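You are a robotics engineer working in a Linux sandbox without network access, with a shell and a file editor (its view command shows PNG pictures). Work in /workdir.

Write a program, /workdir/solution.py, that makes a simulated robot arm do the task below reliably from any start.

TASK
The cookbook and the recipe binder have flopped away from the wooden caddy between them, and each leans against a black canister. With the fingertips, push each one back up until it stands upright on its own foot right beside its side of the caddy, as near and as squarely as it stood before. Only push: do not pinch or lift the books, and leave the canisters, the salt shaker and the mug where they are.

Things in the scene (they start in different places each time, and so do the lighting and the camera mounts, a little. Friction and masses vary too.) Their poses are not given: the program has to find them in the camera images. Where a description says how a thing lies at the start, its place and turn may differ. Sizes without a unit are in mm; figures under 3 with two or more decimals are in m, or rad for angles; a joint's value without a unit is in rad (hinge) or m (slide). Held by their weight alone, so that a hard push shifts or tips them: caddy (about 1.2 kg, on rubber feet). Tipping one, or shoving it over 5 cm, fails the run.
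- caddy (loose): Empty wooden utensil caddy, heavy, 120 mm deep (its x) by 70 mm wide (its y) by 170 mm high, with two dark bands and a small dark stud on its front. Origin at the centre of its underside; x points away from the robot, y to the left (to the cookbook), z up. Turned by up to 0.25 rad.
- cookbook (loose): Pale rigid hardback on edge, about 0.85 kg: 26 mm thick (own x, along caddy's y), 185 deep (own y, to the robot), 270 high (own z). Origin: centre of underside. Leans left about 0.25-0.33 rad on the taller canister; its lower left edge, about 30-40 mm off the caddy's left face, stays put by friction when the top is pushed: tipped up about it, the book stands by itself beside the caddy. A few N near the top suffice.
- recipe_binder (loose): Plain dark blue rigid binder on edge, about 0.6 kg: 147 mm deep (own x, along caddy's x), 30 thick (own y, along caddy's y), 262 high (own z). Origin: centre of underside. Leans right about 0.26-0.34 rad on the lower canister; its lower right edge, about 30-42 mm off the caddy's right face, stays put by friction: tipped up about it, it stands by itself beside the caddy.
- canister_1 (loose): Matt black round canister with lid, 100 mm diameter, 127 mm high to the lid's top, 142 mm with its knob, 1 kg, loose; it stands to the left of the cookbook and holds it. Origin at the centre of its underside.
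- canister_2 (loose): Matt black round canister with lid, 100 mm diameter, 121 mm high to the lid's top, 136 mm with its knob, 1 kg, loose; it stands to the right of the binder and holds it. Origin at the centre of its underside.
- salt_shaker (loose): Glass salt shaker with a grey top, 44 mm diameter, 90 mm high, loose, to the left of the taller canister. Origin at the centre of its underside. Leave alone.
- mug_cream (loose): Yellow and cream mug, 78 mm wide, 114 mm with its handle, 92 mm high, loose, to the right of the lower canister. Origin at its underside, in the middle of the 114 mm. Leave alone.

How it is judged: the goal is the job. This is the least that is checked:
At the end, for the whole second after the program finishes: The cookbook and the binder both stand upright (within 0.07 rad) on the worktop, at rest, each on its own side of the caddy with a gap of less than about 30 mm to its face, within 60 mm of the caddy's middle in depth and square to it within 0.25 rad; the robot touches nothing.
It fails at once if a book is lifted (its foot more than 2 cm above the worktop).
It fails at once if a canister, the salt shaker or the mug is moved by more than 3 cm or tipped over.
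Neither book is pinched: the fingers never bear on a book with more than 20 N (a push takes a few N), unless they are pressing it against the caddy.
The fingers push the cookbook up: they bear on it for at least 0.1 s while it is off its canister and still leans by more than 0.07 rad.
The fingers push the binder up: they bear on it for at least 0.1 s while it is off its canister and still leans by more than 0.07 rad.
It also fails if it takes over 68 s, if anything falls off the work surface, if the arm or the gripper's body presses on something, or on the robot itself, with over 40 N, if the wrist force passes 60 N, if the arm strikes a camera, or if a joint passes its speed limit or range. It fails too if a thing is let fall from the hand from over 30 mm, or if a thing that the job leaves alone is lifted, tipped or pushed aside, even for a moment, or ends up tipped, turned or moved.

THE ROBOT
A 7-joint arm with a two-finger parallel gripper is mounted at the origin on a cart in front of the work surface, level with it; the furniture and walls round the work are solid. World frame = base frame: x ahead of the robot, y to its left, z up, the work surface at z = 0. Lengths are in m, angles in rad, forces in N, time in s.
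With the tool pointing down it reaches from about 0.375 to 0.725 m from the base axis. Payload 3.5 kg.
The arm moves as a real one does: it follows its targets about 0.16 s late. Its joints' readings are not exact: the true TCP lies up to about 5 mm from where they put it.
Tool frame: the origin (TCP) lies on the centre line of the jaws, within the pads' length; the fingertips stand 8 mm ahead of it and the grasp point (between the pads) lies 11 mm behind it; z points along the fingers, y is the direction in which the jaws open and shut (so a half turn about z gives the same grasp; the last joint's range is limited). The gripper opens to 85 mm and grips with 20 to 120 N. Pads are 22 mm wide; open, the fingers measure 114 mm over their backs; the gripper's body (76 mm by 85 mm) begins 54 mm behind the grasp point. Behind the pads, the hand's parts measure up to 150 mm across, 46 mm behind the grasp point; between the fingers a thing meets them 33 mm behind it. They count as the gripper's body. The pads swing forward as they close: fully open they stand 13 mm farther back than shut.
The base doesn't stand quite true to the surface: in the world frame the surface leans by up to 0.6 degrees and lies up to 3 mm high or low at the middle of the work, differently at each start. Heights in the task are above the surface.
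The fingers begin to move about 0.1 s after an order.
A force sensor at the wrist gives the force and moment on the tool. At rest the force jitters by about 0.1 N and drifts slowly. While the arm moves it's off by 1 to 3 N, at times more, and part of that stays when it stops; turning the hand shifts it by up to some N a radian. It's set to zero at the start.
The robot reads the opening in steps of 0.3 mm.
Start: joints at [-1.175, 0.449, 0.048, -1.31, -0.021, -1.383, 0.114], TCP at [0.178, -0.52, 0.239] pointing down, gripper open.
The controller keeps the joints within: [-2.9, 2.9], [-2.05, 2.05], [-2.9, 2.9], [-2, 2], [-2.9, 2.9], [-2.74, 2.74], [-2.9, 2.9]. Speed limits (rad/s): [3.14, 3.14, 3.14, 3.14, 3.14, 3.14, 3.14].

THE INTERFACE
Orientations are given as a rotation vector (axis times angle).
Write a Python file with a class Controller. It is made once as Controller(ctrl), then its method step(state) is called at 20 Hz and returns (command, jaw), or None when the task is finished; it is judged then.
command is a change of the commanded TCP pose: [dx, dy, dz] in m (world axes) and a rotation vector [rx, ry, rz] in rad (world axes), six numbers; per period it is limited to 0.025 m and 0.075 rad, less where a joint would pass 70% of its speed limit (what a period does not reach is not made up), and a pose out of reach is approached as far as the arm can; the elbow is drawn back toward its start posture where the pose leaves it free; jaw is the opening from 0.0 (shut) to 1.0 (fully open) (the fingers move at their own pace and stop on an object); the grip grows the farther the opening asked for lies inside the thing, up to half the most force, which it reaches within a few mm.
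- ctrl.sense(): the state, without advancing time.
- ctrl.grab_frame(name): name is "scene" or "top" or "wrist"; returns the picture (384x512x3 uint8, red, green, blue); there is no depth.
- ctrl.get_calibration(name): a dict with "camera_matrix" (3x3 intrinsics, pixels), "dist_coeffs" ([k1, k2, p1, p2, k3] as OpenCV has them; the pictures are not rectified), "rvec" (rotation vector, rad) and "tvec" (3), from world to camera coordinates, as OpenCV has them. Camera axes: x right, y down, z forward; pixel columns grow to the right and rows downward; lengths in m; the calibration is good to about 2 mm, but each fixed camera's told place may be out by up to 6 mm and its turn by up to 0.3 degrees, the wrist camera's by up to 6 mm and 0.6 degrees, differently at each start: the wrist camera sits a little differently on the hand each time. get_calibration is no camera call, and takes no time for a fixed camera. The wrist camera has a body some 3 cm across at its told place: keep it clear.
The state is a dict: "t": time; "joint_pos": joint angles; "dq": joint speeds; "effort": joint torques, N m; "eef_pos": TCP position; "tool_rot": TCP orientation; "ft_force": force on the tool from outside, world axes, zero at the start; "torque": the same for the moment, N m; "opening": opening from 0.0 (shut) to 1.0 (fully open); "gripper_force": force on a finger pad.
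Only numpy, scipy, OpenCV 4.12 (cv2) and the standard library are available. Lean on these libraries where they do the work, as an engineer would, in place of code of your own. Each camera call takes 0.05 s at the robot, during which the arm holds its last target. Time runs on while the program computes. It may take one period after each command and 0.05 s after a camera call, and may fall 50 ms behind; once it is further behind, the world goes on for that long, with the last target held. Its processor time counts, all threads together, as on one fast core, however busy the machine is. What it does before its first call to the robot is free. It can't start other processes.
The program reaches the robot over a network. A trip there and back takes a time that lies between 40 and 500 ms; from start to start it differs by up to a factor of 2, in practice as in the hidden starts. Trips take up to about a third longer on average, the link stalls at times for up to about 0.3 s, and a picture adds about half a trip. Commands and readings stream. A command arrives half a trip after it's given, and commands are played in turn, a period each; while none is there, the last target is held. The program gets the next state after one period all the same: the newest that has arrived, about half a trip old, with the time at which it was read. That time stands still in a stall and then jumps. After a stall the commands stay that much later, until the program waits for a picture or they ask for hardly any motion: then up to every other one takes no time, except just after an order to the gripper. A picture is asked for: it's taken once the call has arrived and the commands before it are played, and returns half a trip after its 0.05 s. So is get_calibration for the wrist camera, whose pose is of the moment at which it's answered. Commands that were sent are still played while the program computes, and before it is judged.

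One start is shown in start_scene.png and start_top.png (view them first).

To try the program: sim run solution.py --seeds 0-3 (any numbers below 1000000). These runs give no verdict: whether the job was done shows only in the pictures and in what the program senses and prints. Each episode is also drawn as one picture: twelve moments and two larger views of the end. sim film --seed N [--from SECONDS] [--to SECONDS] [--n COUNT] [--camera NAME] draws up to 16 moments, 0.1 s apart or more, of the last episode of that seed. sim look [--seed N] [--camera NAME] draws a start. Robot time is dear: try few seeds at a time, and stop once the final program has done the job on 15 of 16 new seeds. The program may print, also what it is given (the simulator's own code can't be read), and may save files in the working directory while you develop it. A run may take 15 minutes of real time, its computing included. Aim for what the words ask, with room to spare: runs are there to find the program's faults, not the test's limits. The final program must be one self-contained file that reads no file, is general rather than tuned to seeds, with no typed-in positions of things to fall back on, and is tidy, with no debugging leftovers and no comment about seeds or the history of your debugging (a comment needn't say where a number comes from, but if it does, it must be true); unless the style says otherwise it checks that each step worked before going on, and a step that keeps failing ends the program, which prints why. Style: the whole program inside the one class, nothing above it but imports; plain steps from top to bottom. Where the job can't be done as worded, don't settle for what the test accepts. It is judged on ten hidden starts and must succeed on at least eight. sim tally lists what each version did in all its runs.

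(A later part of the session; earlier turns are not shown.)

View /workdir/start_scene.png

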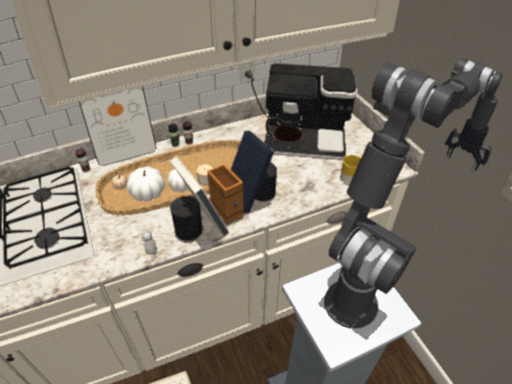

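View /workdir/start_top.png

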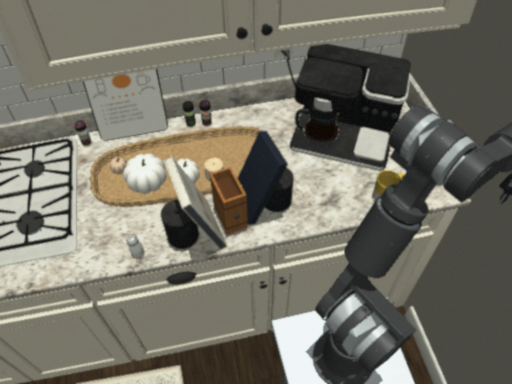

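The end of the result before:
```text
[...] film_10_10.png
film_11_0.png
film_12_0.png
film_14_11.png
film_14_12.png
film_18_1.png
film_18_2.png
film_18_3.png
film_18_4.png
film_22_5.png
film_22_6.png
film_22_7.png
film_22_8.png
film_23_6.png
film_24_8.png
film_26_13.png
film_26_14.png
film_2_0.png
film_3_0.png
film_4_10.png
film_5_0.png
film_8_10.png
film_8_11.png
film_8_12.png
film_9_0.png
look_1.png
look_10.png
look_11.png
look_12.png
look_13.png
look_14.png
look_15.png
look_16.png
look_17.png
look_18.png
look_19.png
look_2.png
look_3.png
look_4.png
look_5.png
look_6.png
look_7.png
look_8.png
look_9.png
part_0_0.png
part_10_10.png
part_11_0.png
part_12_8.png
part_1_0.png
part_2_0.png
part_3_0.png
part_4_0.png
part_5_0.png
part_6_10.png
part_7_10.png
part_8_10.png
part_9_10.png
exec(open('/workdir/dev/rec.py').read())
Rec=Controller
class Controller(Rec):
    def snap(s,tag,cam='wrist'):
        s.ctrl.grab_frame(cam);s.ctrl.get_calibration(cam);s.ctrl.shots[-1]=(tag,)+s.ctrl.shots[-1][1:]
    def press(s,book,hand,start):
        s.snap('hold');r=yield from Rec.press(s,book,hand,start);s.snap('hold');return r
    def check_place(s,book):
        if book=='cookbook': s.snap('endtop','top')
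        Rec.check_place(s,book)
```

```bash
cd /workdir && cat dev/rec.py; cat dev/off.py; python3 - <<'E'
import pickle,glob
for f in sorted(glob.glob('data/n1*.pkl')):
    log,shots,models=pickle.load(open(f,'rb'))
    print(f,len(log),[ (s[0],len(s)) for s in shots])
E
```

View /workdir/pics/film_26_13.png

```text
import sys,pickle,numpy as np,copy
sys.path.insert(0,'/workdir')
ns={}
exec(open('/workdir/solution.py').read(),ns)
Base=ns['Controller']
class Tap:
    def __init__(s,c): s.c=c;s.shots=[]
    def sense(s): return s.c.sense()
    def grab_frame(s,n): s.im=s.c.grab_frame(n);return s.im
    def get_calibration(s,n):
        k=s.c.get_calibration(n)
        if s.im is not None: s.shots.append((n,s.im,k,s.c.sense()))
        s.im=None;return k
class Controller(Base):
    def __init__(s,ctrl):
        s.tap=Tap(ctrl);s.log=[];s.models=[];Base.__init__(s,s.tap)
    def fit_books(s,views):
        r=Base.fit_books(s,views);s.models.append(copy.deepcopy(s.model))
        print({k:np.round(v*1000,1).tolist() for k,v in s.model.items()});return r
    def step(s,st):
        r=Base.step(s,st);s.log.append((st,s.position.copy(),s.rotation.as_rotvec()))
        if r is None:
            q=np.array([l[0]['joint_pos'] for l in s.log]);print('qmin',q.min(0).round(2),'qmax',q.max(0).round(2))
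            import glob;name='data/n%02d_%d.pkl'%(len(glob.glob('data/n*')),int(abs(s.tap.shots[0][2]['tvec'][0])*1e6));print(name)
            pickle.dump((s.log,s.tap.shots,s.models),open(name,'wb'))
        return r
import sys,pickle,time,numpy as np,cv2
sys.path.insert(0,'/workdir')
from solution import Controller
np.set_printoptions(precision=4,suppress=True,linewidth=150)
class Fake:
    def __init__(s): s.cur=None
    def sense(s): return {'eef_pos':np.zeros(3),'tool_rot':np.zeros(3),'t':0}
    def grab_frame(s,n): return s.cur[1]
    def get_calibration(s,n): return s.cur[2]
def draw(c,v,k=2):
    im=cv2.resize(v['picture'].astype(np.uint8)[:250,:,::-1],None,fx=k,fy=k,interpolation=cv2.INTER_CUBIC)
    m=c.match_edges(v,0,2,0.)
    for n in m:
        t,ce=c.box(n,c.model);px=c.project(v,m[n]['points']@t.T+ce,c.model)
        for p,f in zip(px,m[n]['found']):
            cv2.circle(im,tuple(np.round((p+.5)*k-.5).astype(int)),1,(0,255,0) if f else (0,0,255),-1)
    return im
if __name__=='__main__':
    l,s=pickle.load(open('data/p1_241461.pkl','rb'))
    f=Fake();c=Controller(f);f.cur=s[1];t=time.process_time();c.find_caddy();print(c.model,time.process_time()-t)
    vs={}
    for n,i in (('middle',3),('left',5),('right',2),('x',4)):
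        f.cur=s[i];vs[n]=c.take_view('wrist')
    t=time.process_time();print(c.fit_model(vs),time.process_time()-t);print(c.model)
    ims=[draw(c,v) for v in vs.values()]
    cv2.imwrite('/tmp/m.png',np.vstack([np.hstack(ims[:2]),np.hstack(ims[2:])]))
data/n10_205714.pkl 707 [('top', 4), ('wrist', 4), ('wrist', 4), ('wrist', 4), ('hold', 4), ('hold', 4), ('wrist', 4), ('wrist', 4), ('endtop', 4)]
data/n11_239264.pkl 715 [('top', 4), ('wrist', 4), ('wrist', 4), ('wrist', 4), ('hold', 4), ('hold', 4), ('wrist', 4), ('wrist', 4), ('endtop', 4)]
data/n12_233983.pkl 723 [('top', 4), ('wrist', 4), ('wrist', 4), ('wrist', 4), ('hold', 4), ('hold', 4), ('wrist', 4), ('wrist', 4), ('endtop', 4)]
data/n13_242086.pkl 743 [('top', 4), ('wrist', 4), ('wrist', 4), ('wrist', 4), ('hold', 4), ('hold', 4), ('wrist', 4), ('wrist', 4), ('endtop', 4)]
```

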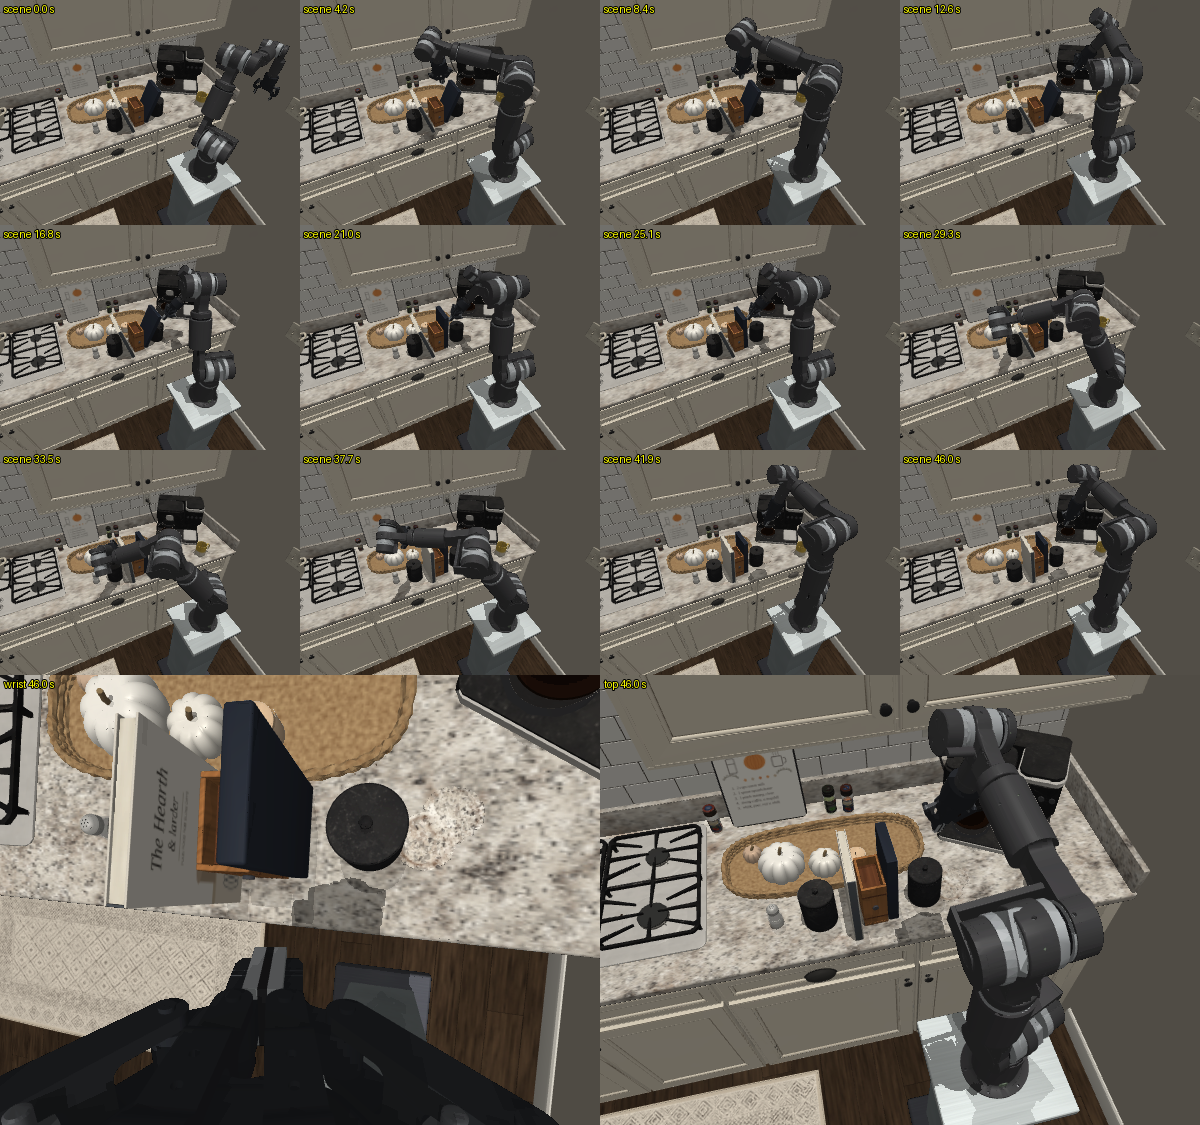

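```bash
cd /workdir && cat > dev/diff.py <<'E'
import pickle,glob,cv2,numpy as np,sys
rows=[]
for f in sorted(glob.glob('data/n1*.pkl'))[:4]:
    log,shots,models=pickle.load(open(f,'rb'))
    a=shots[0][1];b=[s for s in shots if s[0]=='endtop'][0][1];k=shots[0][2]
    c=models[0]['caddy']
    p,_=cv2.projectPoints(np.array([[c[0],c[1],0.09]]),np.array(k['rvec']),np.array(k['tvec']),np.array(k['camera_matrix']),np.array(k['dist_coeffs']))
    x,y=p.ravel().astype(int)
    crop=lambda im:cv2.resize(im[y-45:y+50,x-85:x+85,::-1],None,fx=3,fy=3,interpolation=cv2.INTER_CUBIC)
    d=np.clip(128+2*(b.astype(int)-a),0,255).astype(np.uint8)
    rows.append(np.hstack([crop(a),crop(b),crop(d)]))
    print(f,[(m['caddy']*1000).round(1) for m in models])
cv2.imwrite('/tmp/d.png',np.vstack(rows))
E
python3 dev/diff.py
```

View /tmp/d.png

```text
data/n10_205714.pkl [array([526.1, 114.7,   3.8,   0.9,   4. , -29.9]), array([525. , 112.7,   4.6,   3.4,   2.9, -23.8])]
data/n11_239264.pkl [array([ 5.106e+02,  2.705e+02,  3.000e-01, -5.000e-01, -2.000e-01,
        1.365e+02]), array([ 5.094e+02,  2.712e+02,  1.100e+00, -3.000e-01, -2.200e+00,
        1.328e+02])]
data/n12_233983.pkl [array([5.326e+02, 2.005e+02, 2.100e+00, 4.400e+00, 3.000e-01, 1.340e+01]), array([532.1, 200.6,   2.2,   5.1,  -1.2,  12.5])]
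data/n13_242086.pkl [array([ 5.114e+02,  7.930e+01, -9.000e-01, -3.000e-01, -6.400e+00,
        6.050e+01]), array([ 5.084e+02,  7.910e+01,  1.000e-01,  6.000e-01, -9.500e+00,
        5.180e+01])]
```

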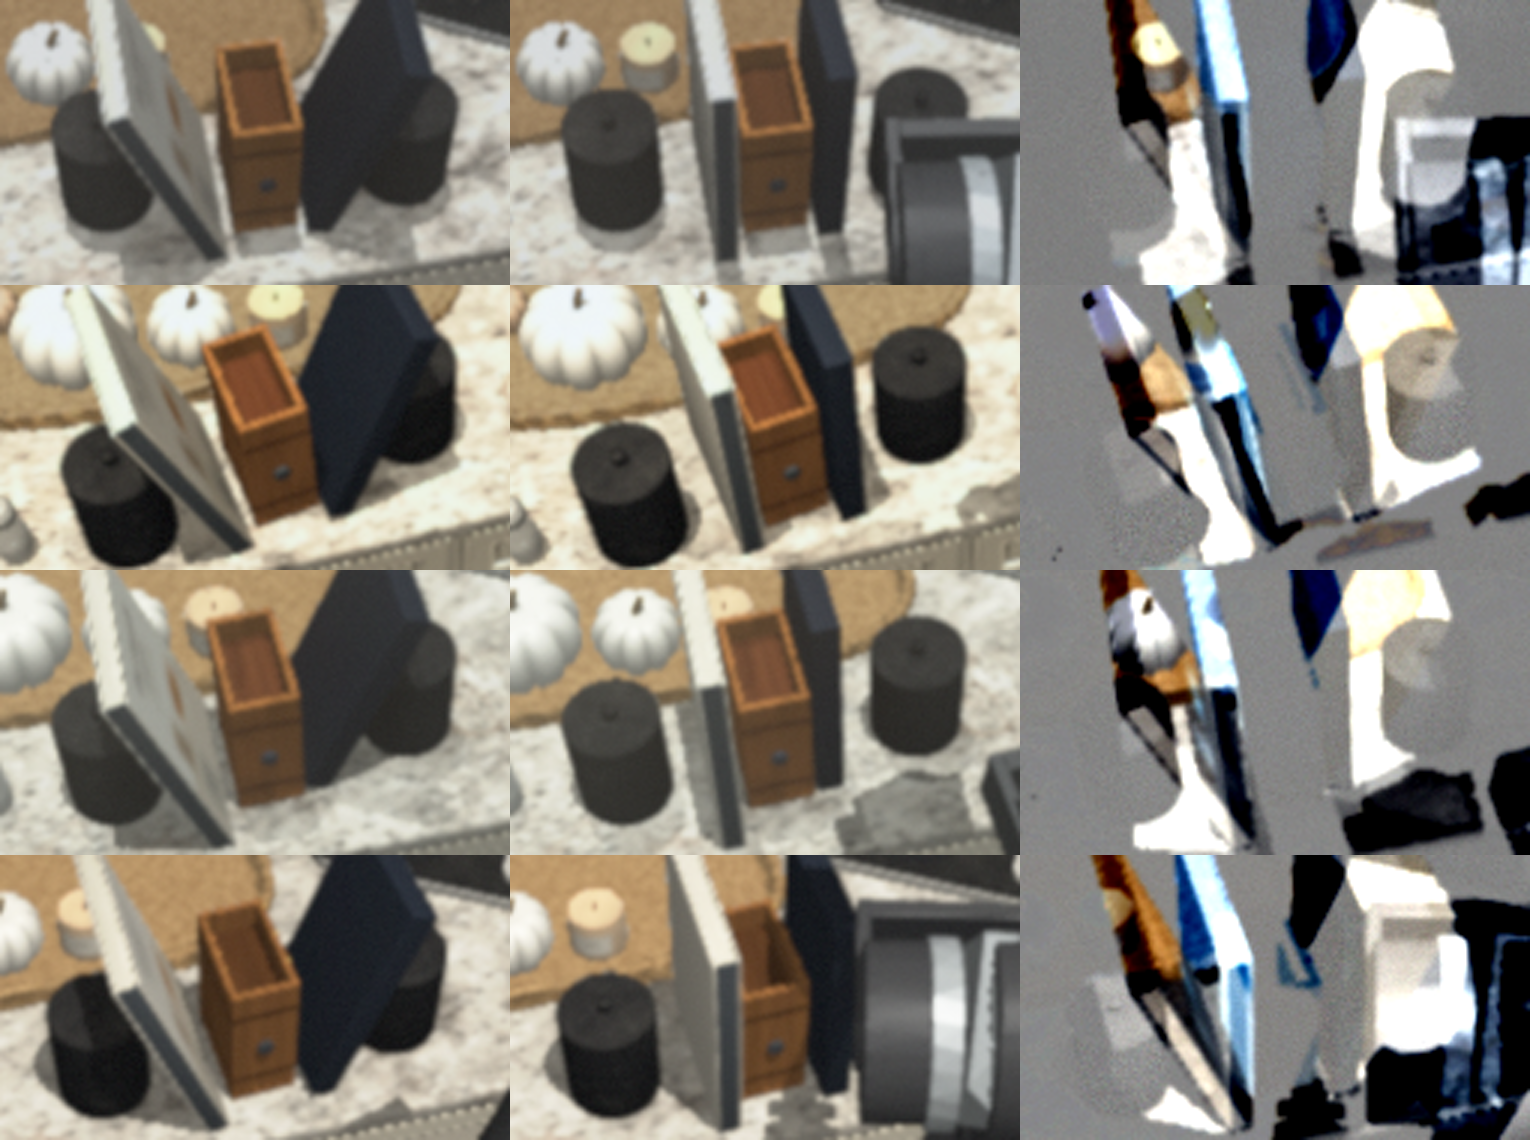

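```bash
cd /workdir && cat > dev/hold.py <<'E'
import pickle,glob,cv2,numpy as np,sys
rows=[]
for f in sorted(glob.glob('data/n1*.pkl'))[:4]:
    log,shots,models=pickle.load(open(f,'rb'))
    h=[s for s in shots if s[0]=='hold']
    rows.append(np.hstack([s[1][:260,:,::-1] for s in h]))
cv2.imwrite('/tmp/d.png',np.vstack(rows))
E
python3 dev/hold.py; cat dev/press.py; sim --help 2>&1 | head -30
```

View /tmp/d.png

```text
import sys;sys.path.insert(0,'dev')
from off import *
from scipy.spatial.transform import Rotation as R
out=[]
for fn in sys.argv[1:]:
    l,s,ms=pickle.load(open(fn,'rb'));m=ms[0]
    c=Controller(Fake());c.model=m;t,ce=c.box('caddy',m)
    T=np.array([x[0]['t'] for x in l]);P=np.array([x[0]['eef_pos']+R.from_rotvec(x[0]['tool_rot']).apply([.011,0,.008]) for x in l]);F=np.array([x[0]['ft_force'] for x in l])@t
    P=(P-ce)@t+[0,0,.085];k=np.where((P[:,2]<.26)&(P[:,1]<0)&(T>8))[0];k=k[:np.argmax(np.diff(np.r_[k,9999])>1)+1]
    pen=(P[k,1]+.065)*1000;f=F[k]-F[k[15:25]].mean(0);tt=T[k]-T[k][pen.argmax()]+8
    im=np.full((250,950,3),255,np.uint8)
    for a in range(-4,3): cv2.line(im,(0,130+a*30),(950,130+a*30),(220,220,220) if a else (150,150,150))
    for j,col in ((0,(0,160,0)),(1,(0,0,255)),(2,(255,0,0))): cv2.polylines(im,[np.c_[tt*100,130+f[:,j]*30].astype(np.int32)],False,col,1)
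    cv2.polylines(im,[np.c_[tt*100,130-pen*6].astype(np.int32)],False,(0,0,0),1)
    cv2.putText(im,fn+' pen %.1f along %.0f z %.0f'%(pen.max(),P[k,0][pen.argmax()]*1000,P[k,2][pen.argmax()]*1000),(5,15),0,.5,(0,0,0));out.append(im)
out+=[out[0]*0]*(len(out)%2)
cv2.imwrite('/tmp/m.png',np.vstack([np.hstack(out[i:i+2]) for i in range(0,len(out),2)]))
usage: sim [-h] {run,look,film,tally} ...

positional arguments:
  {run,look,film,tally}

options:
  -h, --help            show this help message and exit
```

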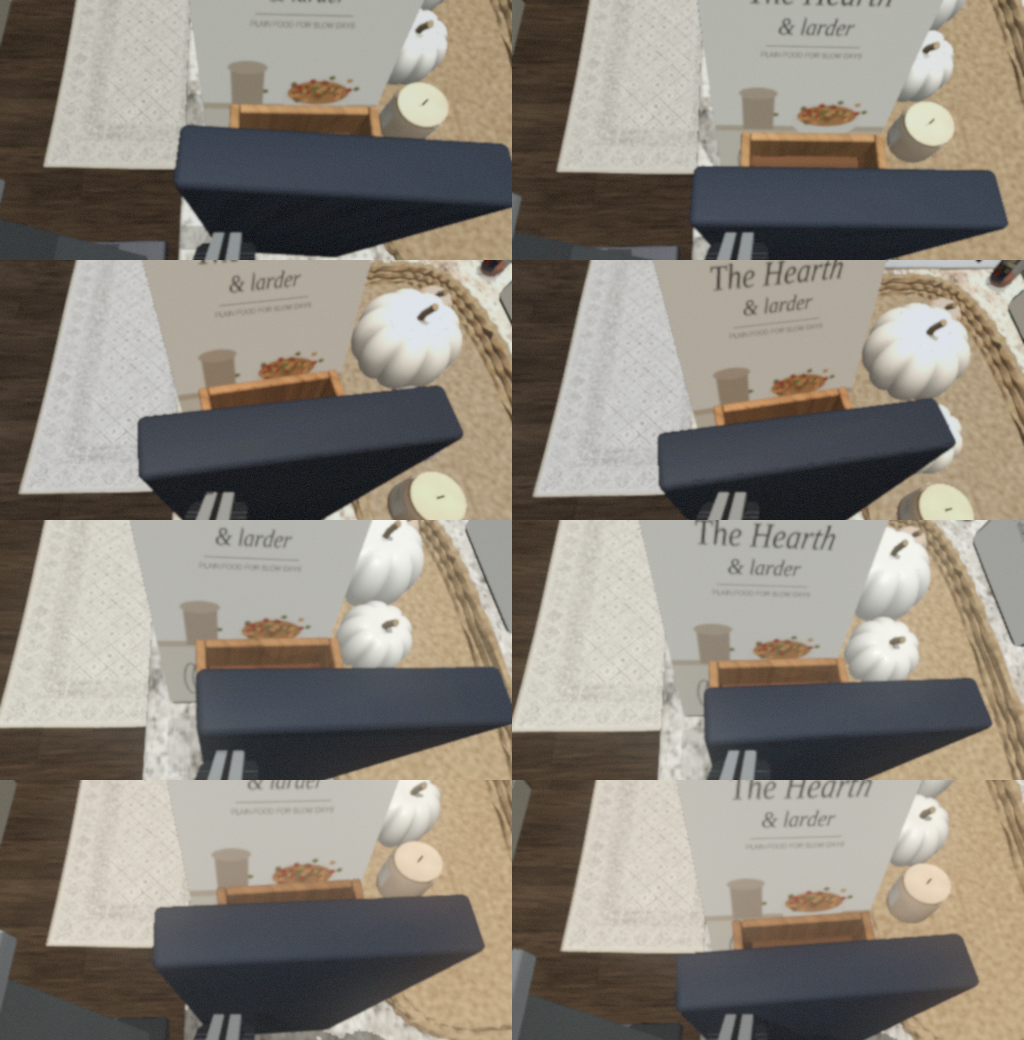

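```bash
cd /workdir && cat > dev/rock.py <<'E'
import sys;sys.path.insert(0,'dev')
from off import *
import glob
for f in sorted(glob.glob('data/n1*.pkl'))[:4]:
    log,shots,models=pickle.load(open(f,'rb'))
    fk=Fake();c=Controller(fk);c.model=models[0]
    res=[]
    for s in [s for s in shots if s[0]=='hold']:
        fk.cur=s;v=c.take_view('wrist')
        t,ce=c.box('caddy',c.model)
        dys=np.arange(-.004,.0085,.0001);sc=[]
        for dy in dys:
            P=np.c_[np.linspace(-.045,.045,30),np.full(30,.035+dy),np.full(30,.085)]
            px=c.project(v,P@t.T+ce,c.model);d=px[-1]-px[0];n=np.array([-d[1],d[0]])/np.linalg.norm(d)
            sc.append(c.contrast(v,px[None],n[None,None],1.)[0].mean())
        res.append(dys[np.argmax(sc)]*1000)
    print(f,np.round(res,1),'rim moved',round(res[1]-res[0],1))
E
python3 dev/rock.py; python3 dev/press.py data/n1[0-3]*.pkl
```

View /tmp/m.png

```text
data/n10_205714.pkl [0.6 1.8] rim moved 1.2
data/n11_239264.pkl [ 1.1 -4. ] rim moved -5.1
data/n12_233983.pkl [-0. -4.] rim moved -4.0
data/n13_242086.pkl [-0.2  0.4] rim moved 0.6
```

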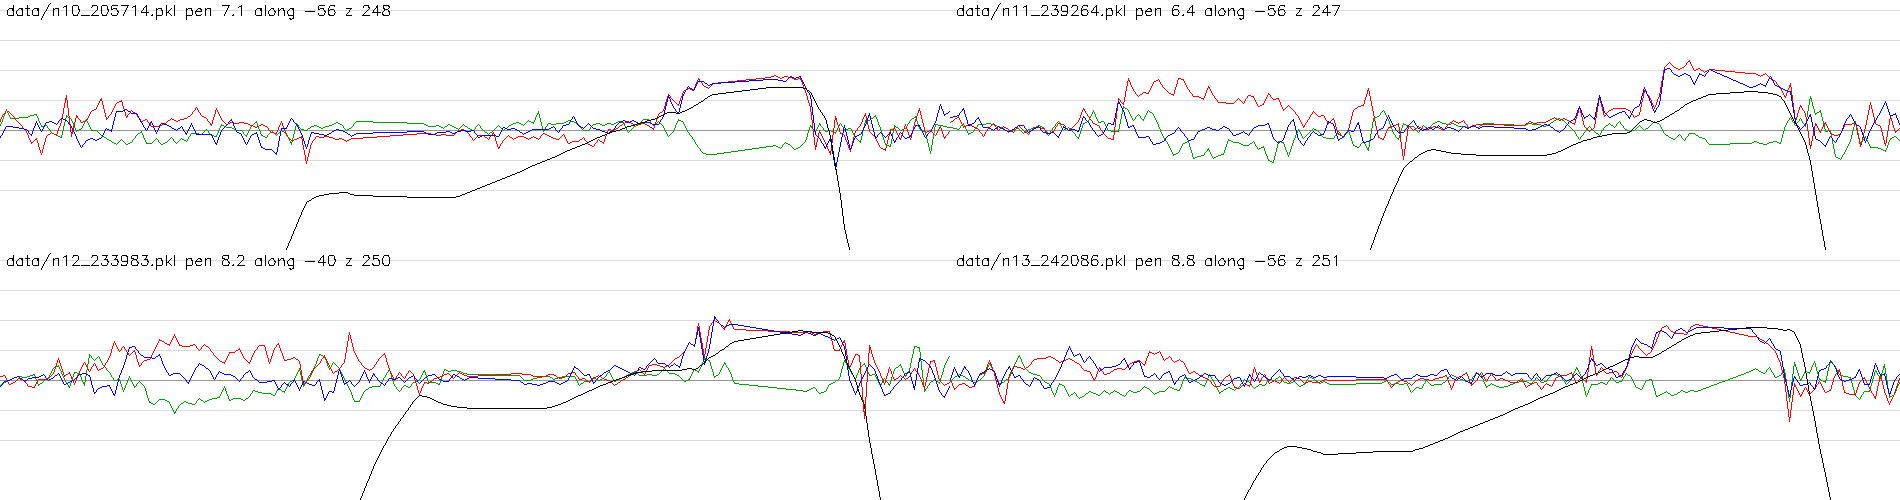

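```bash
cd /workdir && sed -i 's/np.arange(-.004,.0085,.0001)/np.arange(-.010,.0085,.0001)/; s/res.append(dys\[np.argmax(sc)\]\*1000)/from scipy.signal import find_peaks;pk=find_peaks(sc,prominence=3)[0];print("   ",[(round(dys[i]*1000,1),round(float(sc[i]))) for i in pk]);res.append(0)/' dev/rock.py && python3 dev/rock.py | sed 's/np.float64//g'
```

```text
    [((-6.9), 46), ((0.6), 38)]
    [((-5.5), 49), ((1.8), 42)]
data/n10_205714.pkl [0 0] rim moved 0
    [((-6.4), 47), ((1.1), 34)]
    [((-4.1), 47), ((3.4), 36)]
data/n11_239264.pkl [0 0] rim moved 0
    [((-7.0), 36), ((-0.0), 34)]
    [((-4.0), 37), ((3.1), 36)]
data/n12_233983.pkl [0 0] rim moved 0
    [((-7.3), 30), ((-0.2), 25)]
    [((-6.8), 31), ((0.4), 37), ((4.4), 20)]
data/n13_242086.pkl [0 0] rim moved 0
```

```bash
cd /workdir && cp solution.py dev/v13.py && sed -n 264,283p solution.py && cat > dev/single.py <<'E'
import sys;sys.path.insert(0,'dev')
from off import *
import glob,copy
ims=[]
for f in sorted(glob.glob('data/n*.pkl')):
    log,shots,models=pickle.load(open(f,'rb'))
    fk=Fake();c=Controller(fk);c.model=copy.deepcopy(models[0])
    w=[s for s in shots if s[0]=='wrist'];fk.cur=w[2];v={'a':c.take_view('wrist')}
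    t=time.process_time()
    square = c.grid(np.linspace(-0.036, 0.036, 13), np.linspace(0.028, 0.048, 6),[0.0], np.arange(-0.02, 0.56, 0.012))
    nearby = c.grid([-0.003, 0.0, 0.003], np.linspace(-0.006, 0.006, 5),np.linspace(-0.12, 0.12, 9), np.linspace(-0.04, 0.04, 9))
    c.search(v.values(),'binder',square);c.search(v.values(),'binder',c.model['binder']+nearby)
    s=c.refine(v,((3, 4, 0.005), (0, 3, 0.005), (0, 2, 0.0)))
    print(f,round(s,2),round(time.process_time()-t,2),{k:((c.model[k]-models[0][k])*1000).round(1).tolist() for k in('binder','cookbook','caddy')},[round(x[3]['t'],1) for x in w])
    ims.append(draw(c,v['a'],1))
cv2.imwrite('/tmp/m.png',np.vstack([np.hstack(ims[i:i+3]) for i in range(2,14,3)]))
E
python3 dev/single.py
```

View /tmp/m.png

```text

    def command(self, position, rotation):
        change = np.append(position - self.position, (rotation * self.rotation.inv()).as_rotvec())
        self.position, self.rotation = position, rotation
        return change

    def ease(self, time_at_peak_speed):
        """The share of a motion that is done after each period, starting and stopping smoothly."""
        periods = max(round(1.5 * time_at_peak_speed / self.PERIOD), 6)
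        phase = np.arange(1, periods + 1) / periods
        return phase * phase * (3 - 2 * phase)

    def move(self, position, rotation, speed=0.3, turn_rate=1.1):
        """A straight move; the speeds are its peaks."""
        origin, start = self.position, self.rotation
        shift = np.asarray(position) - origin
        turn = (rotation * start.inv()).as_rotvec()
        for share in self.ease(max(np.linalg.norm(shift) / speed, np.linalg.norm(turn) / turn_rate)):
            yield self.command(origin + share * shift, Rotation.from_rotvec(share * turn) * start)

Traceback (most recent call last):
  File "/workdir/dev/single.py", line 12, in <module>
    c.search(v.values(),'binder',square);c.search(v.values(),'binder',c.model['binder']+nearby)
    ~~~~~~~~^^^^^^^^^^^^^^^^^^^^^^^^^^^^
  File "/workdir/solution.py", line 383, in search
    pixels, normals, seen = self.edge_pixels(view, name, model, points, directions, 0.005)
                            ~~~~~~~~~~~~~~~~^^^^^^^^^^^^^^^^^^^^^^^^^^^^^^^^^^^^^^^^^^^^^^
  File "/workdir/solution.py", line 502, in edge_pixels
    pixels = self.project(view, world, model)
  File "/workdir/solution.py", line 521, in project
    error = model[view["camera"]]
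            ~~~~~^^^^^^^^^^^^^^^^
KeyError: 'wrist'
```

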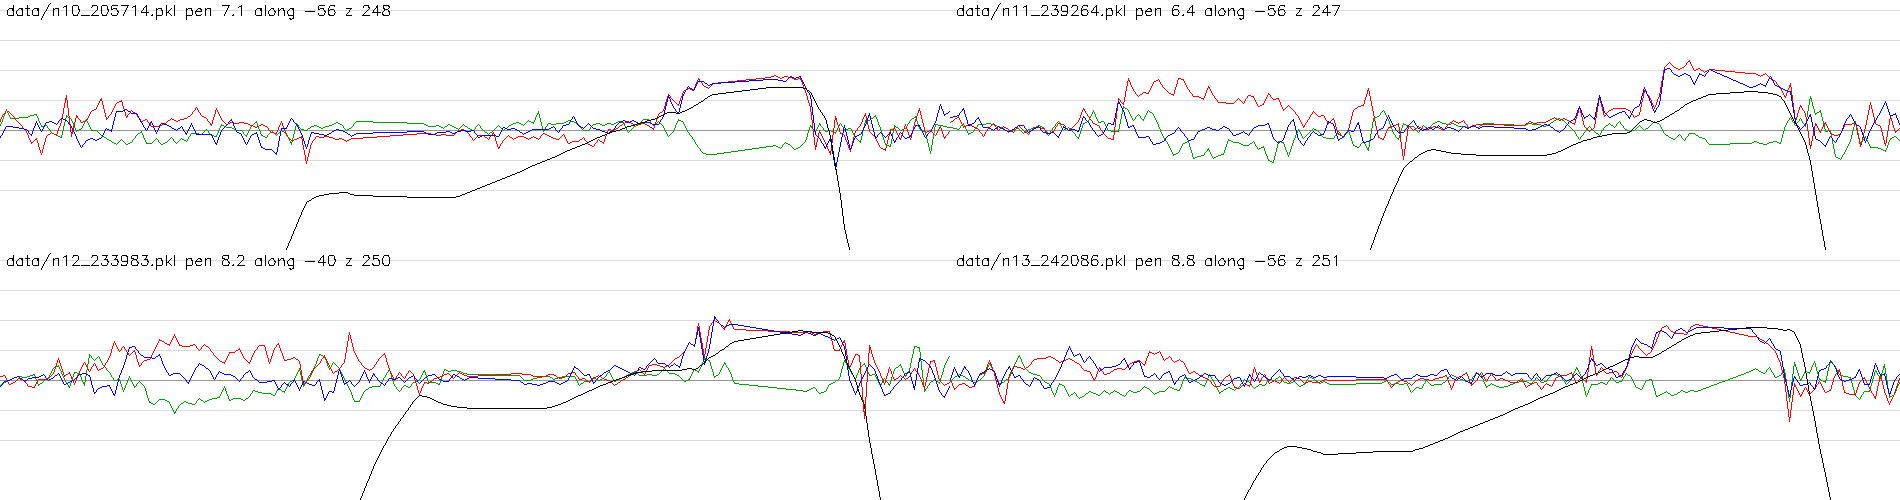

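```bash
cd /workdir && sed -i "s/    fk=Fake();c=Controller(fk);c.model=copy/    if 'wrist' not in models[0]: continue\n    fk=Fake();c=Controller(fk);c.model=copy/; s/range(2,14,3)/range(0,len(ims)-2,3)/" dev/single.py && python3 dev/single.py
```

View /tmp/m.png

```text
data/n06_205714.pkl 0.89 0.65 {'binder': [0.6, 1.0, 7.0, -0.9], 'cookbook': [-2.1, -4.3, -6.5, -0.7], 'caddy': [0.9, 1.4, -0.7, 0.7, -0.1, -5.3]} [5.8, 7.7, 11.2, 35.2, 38.3]
data/n07_233529.pkl 0.53 0.57 {'binder': [-3.3, 15.0, -18.2, -440.6], 'cookbook': [0.2, -2.2, 3.5, 1.8], 'caddy': [-0.0, -0.7, 0.1, -0.1, -0.9, 7.3]} [5.8, 7.6, 11.2, 38.2, 41.1]
data/n08_236740.pkl 0.88 0.77 {'binder': [-0.5, 0.5, 2.6, 2.0], 'cookbook': [-2.1, -3.6, -5.9, -9.9], 'caddy': [0.7, 2.2, -0.9, -0.5, -1.8, 0.5]} [5.0, 7.0, 10.6, 38.6, 41.5]
data/n09_239264.pkl 0.87 0.97 {'binder': [0.4, 1.1, 7.0, 0.2], 'cookbook': [-3.1, -3.6, -5.5, -6.0], 'caddy': [0.8, 1.7, -0.8, 1.1, -0.7, -5.1]} [6.2, 8.0, 11.6, 38.5, 41.1]
data/n10_205714.pkl 0.89 0.82 {'binder': [0.6, 1.0, 7.0, -0.9], 'cookbook': [-2.1, -4.3, -6.5, -0.7], 'caddy': [0.9, 1.4, -0.7, 0.7, -0.1, -5.3]} [5.8, 7.7, 11.2, 40.0, 43.0]
data/n11_239264.pkl 0.87 0.97 {'binder': [0.4, 1.1, 7.0, 0.2], 'cookbook': [-3.1, -3.6, -5.5, -6.0], 'caddy': [0.8, 1.7, -0.8, 1.1, -0.7, -5.1]} [6.2, 8.0, 11.6, 39.2, 41.8]
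data/n12_233983.pkl 0.88 0.92 {'binder': [1.0, 1.0, 0.6, 1.7], 'cookbook': [-2.1, -3.1, 3.8, -15.4], 'caddy': [1.3, 2.2, -1.0, 0.7, -0.3, 0.3]} [6.1, 8.0, 11.6, 40.2, 43.5]
data/n13_242086.pkl 0.89 1.01 {'binder': [1.0, 0.3, 9.8, 1.2], 'cookbook': [-2.4, -2.2, -4.7, -10.9], 'caddy': [0.5, 1.4, -0.6, -0.7, -1.0, -4.6]} [5.7, 7.7, 11.1, 41.4, 44.5]
```

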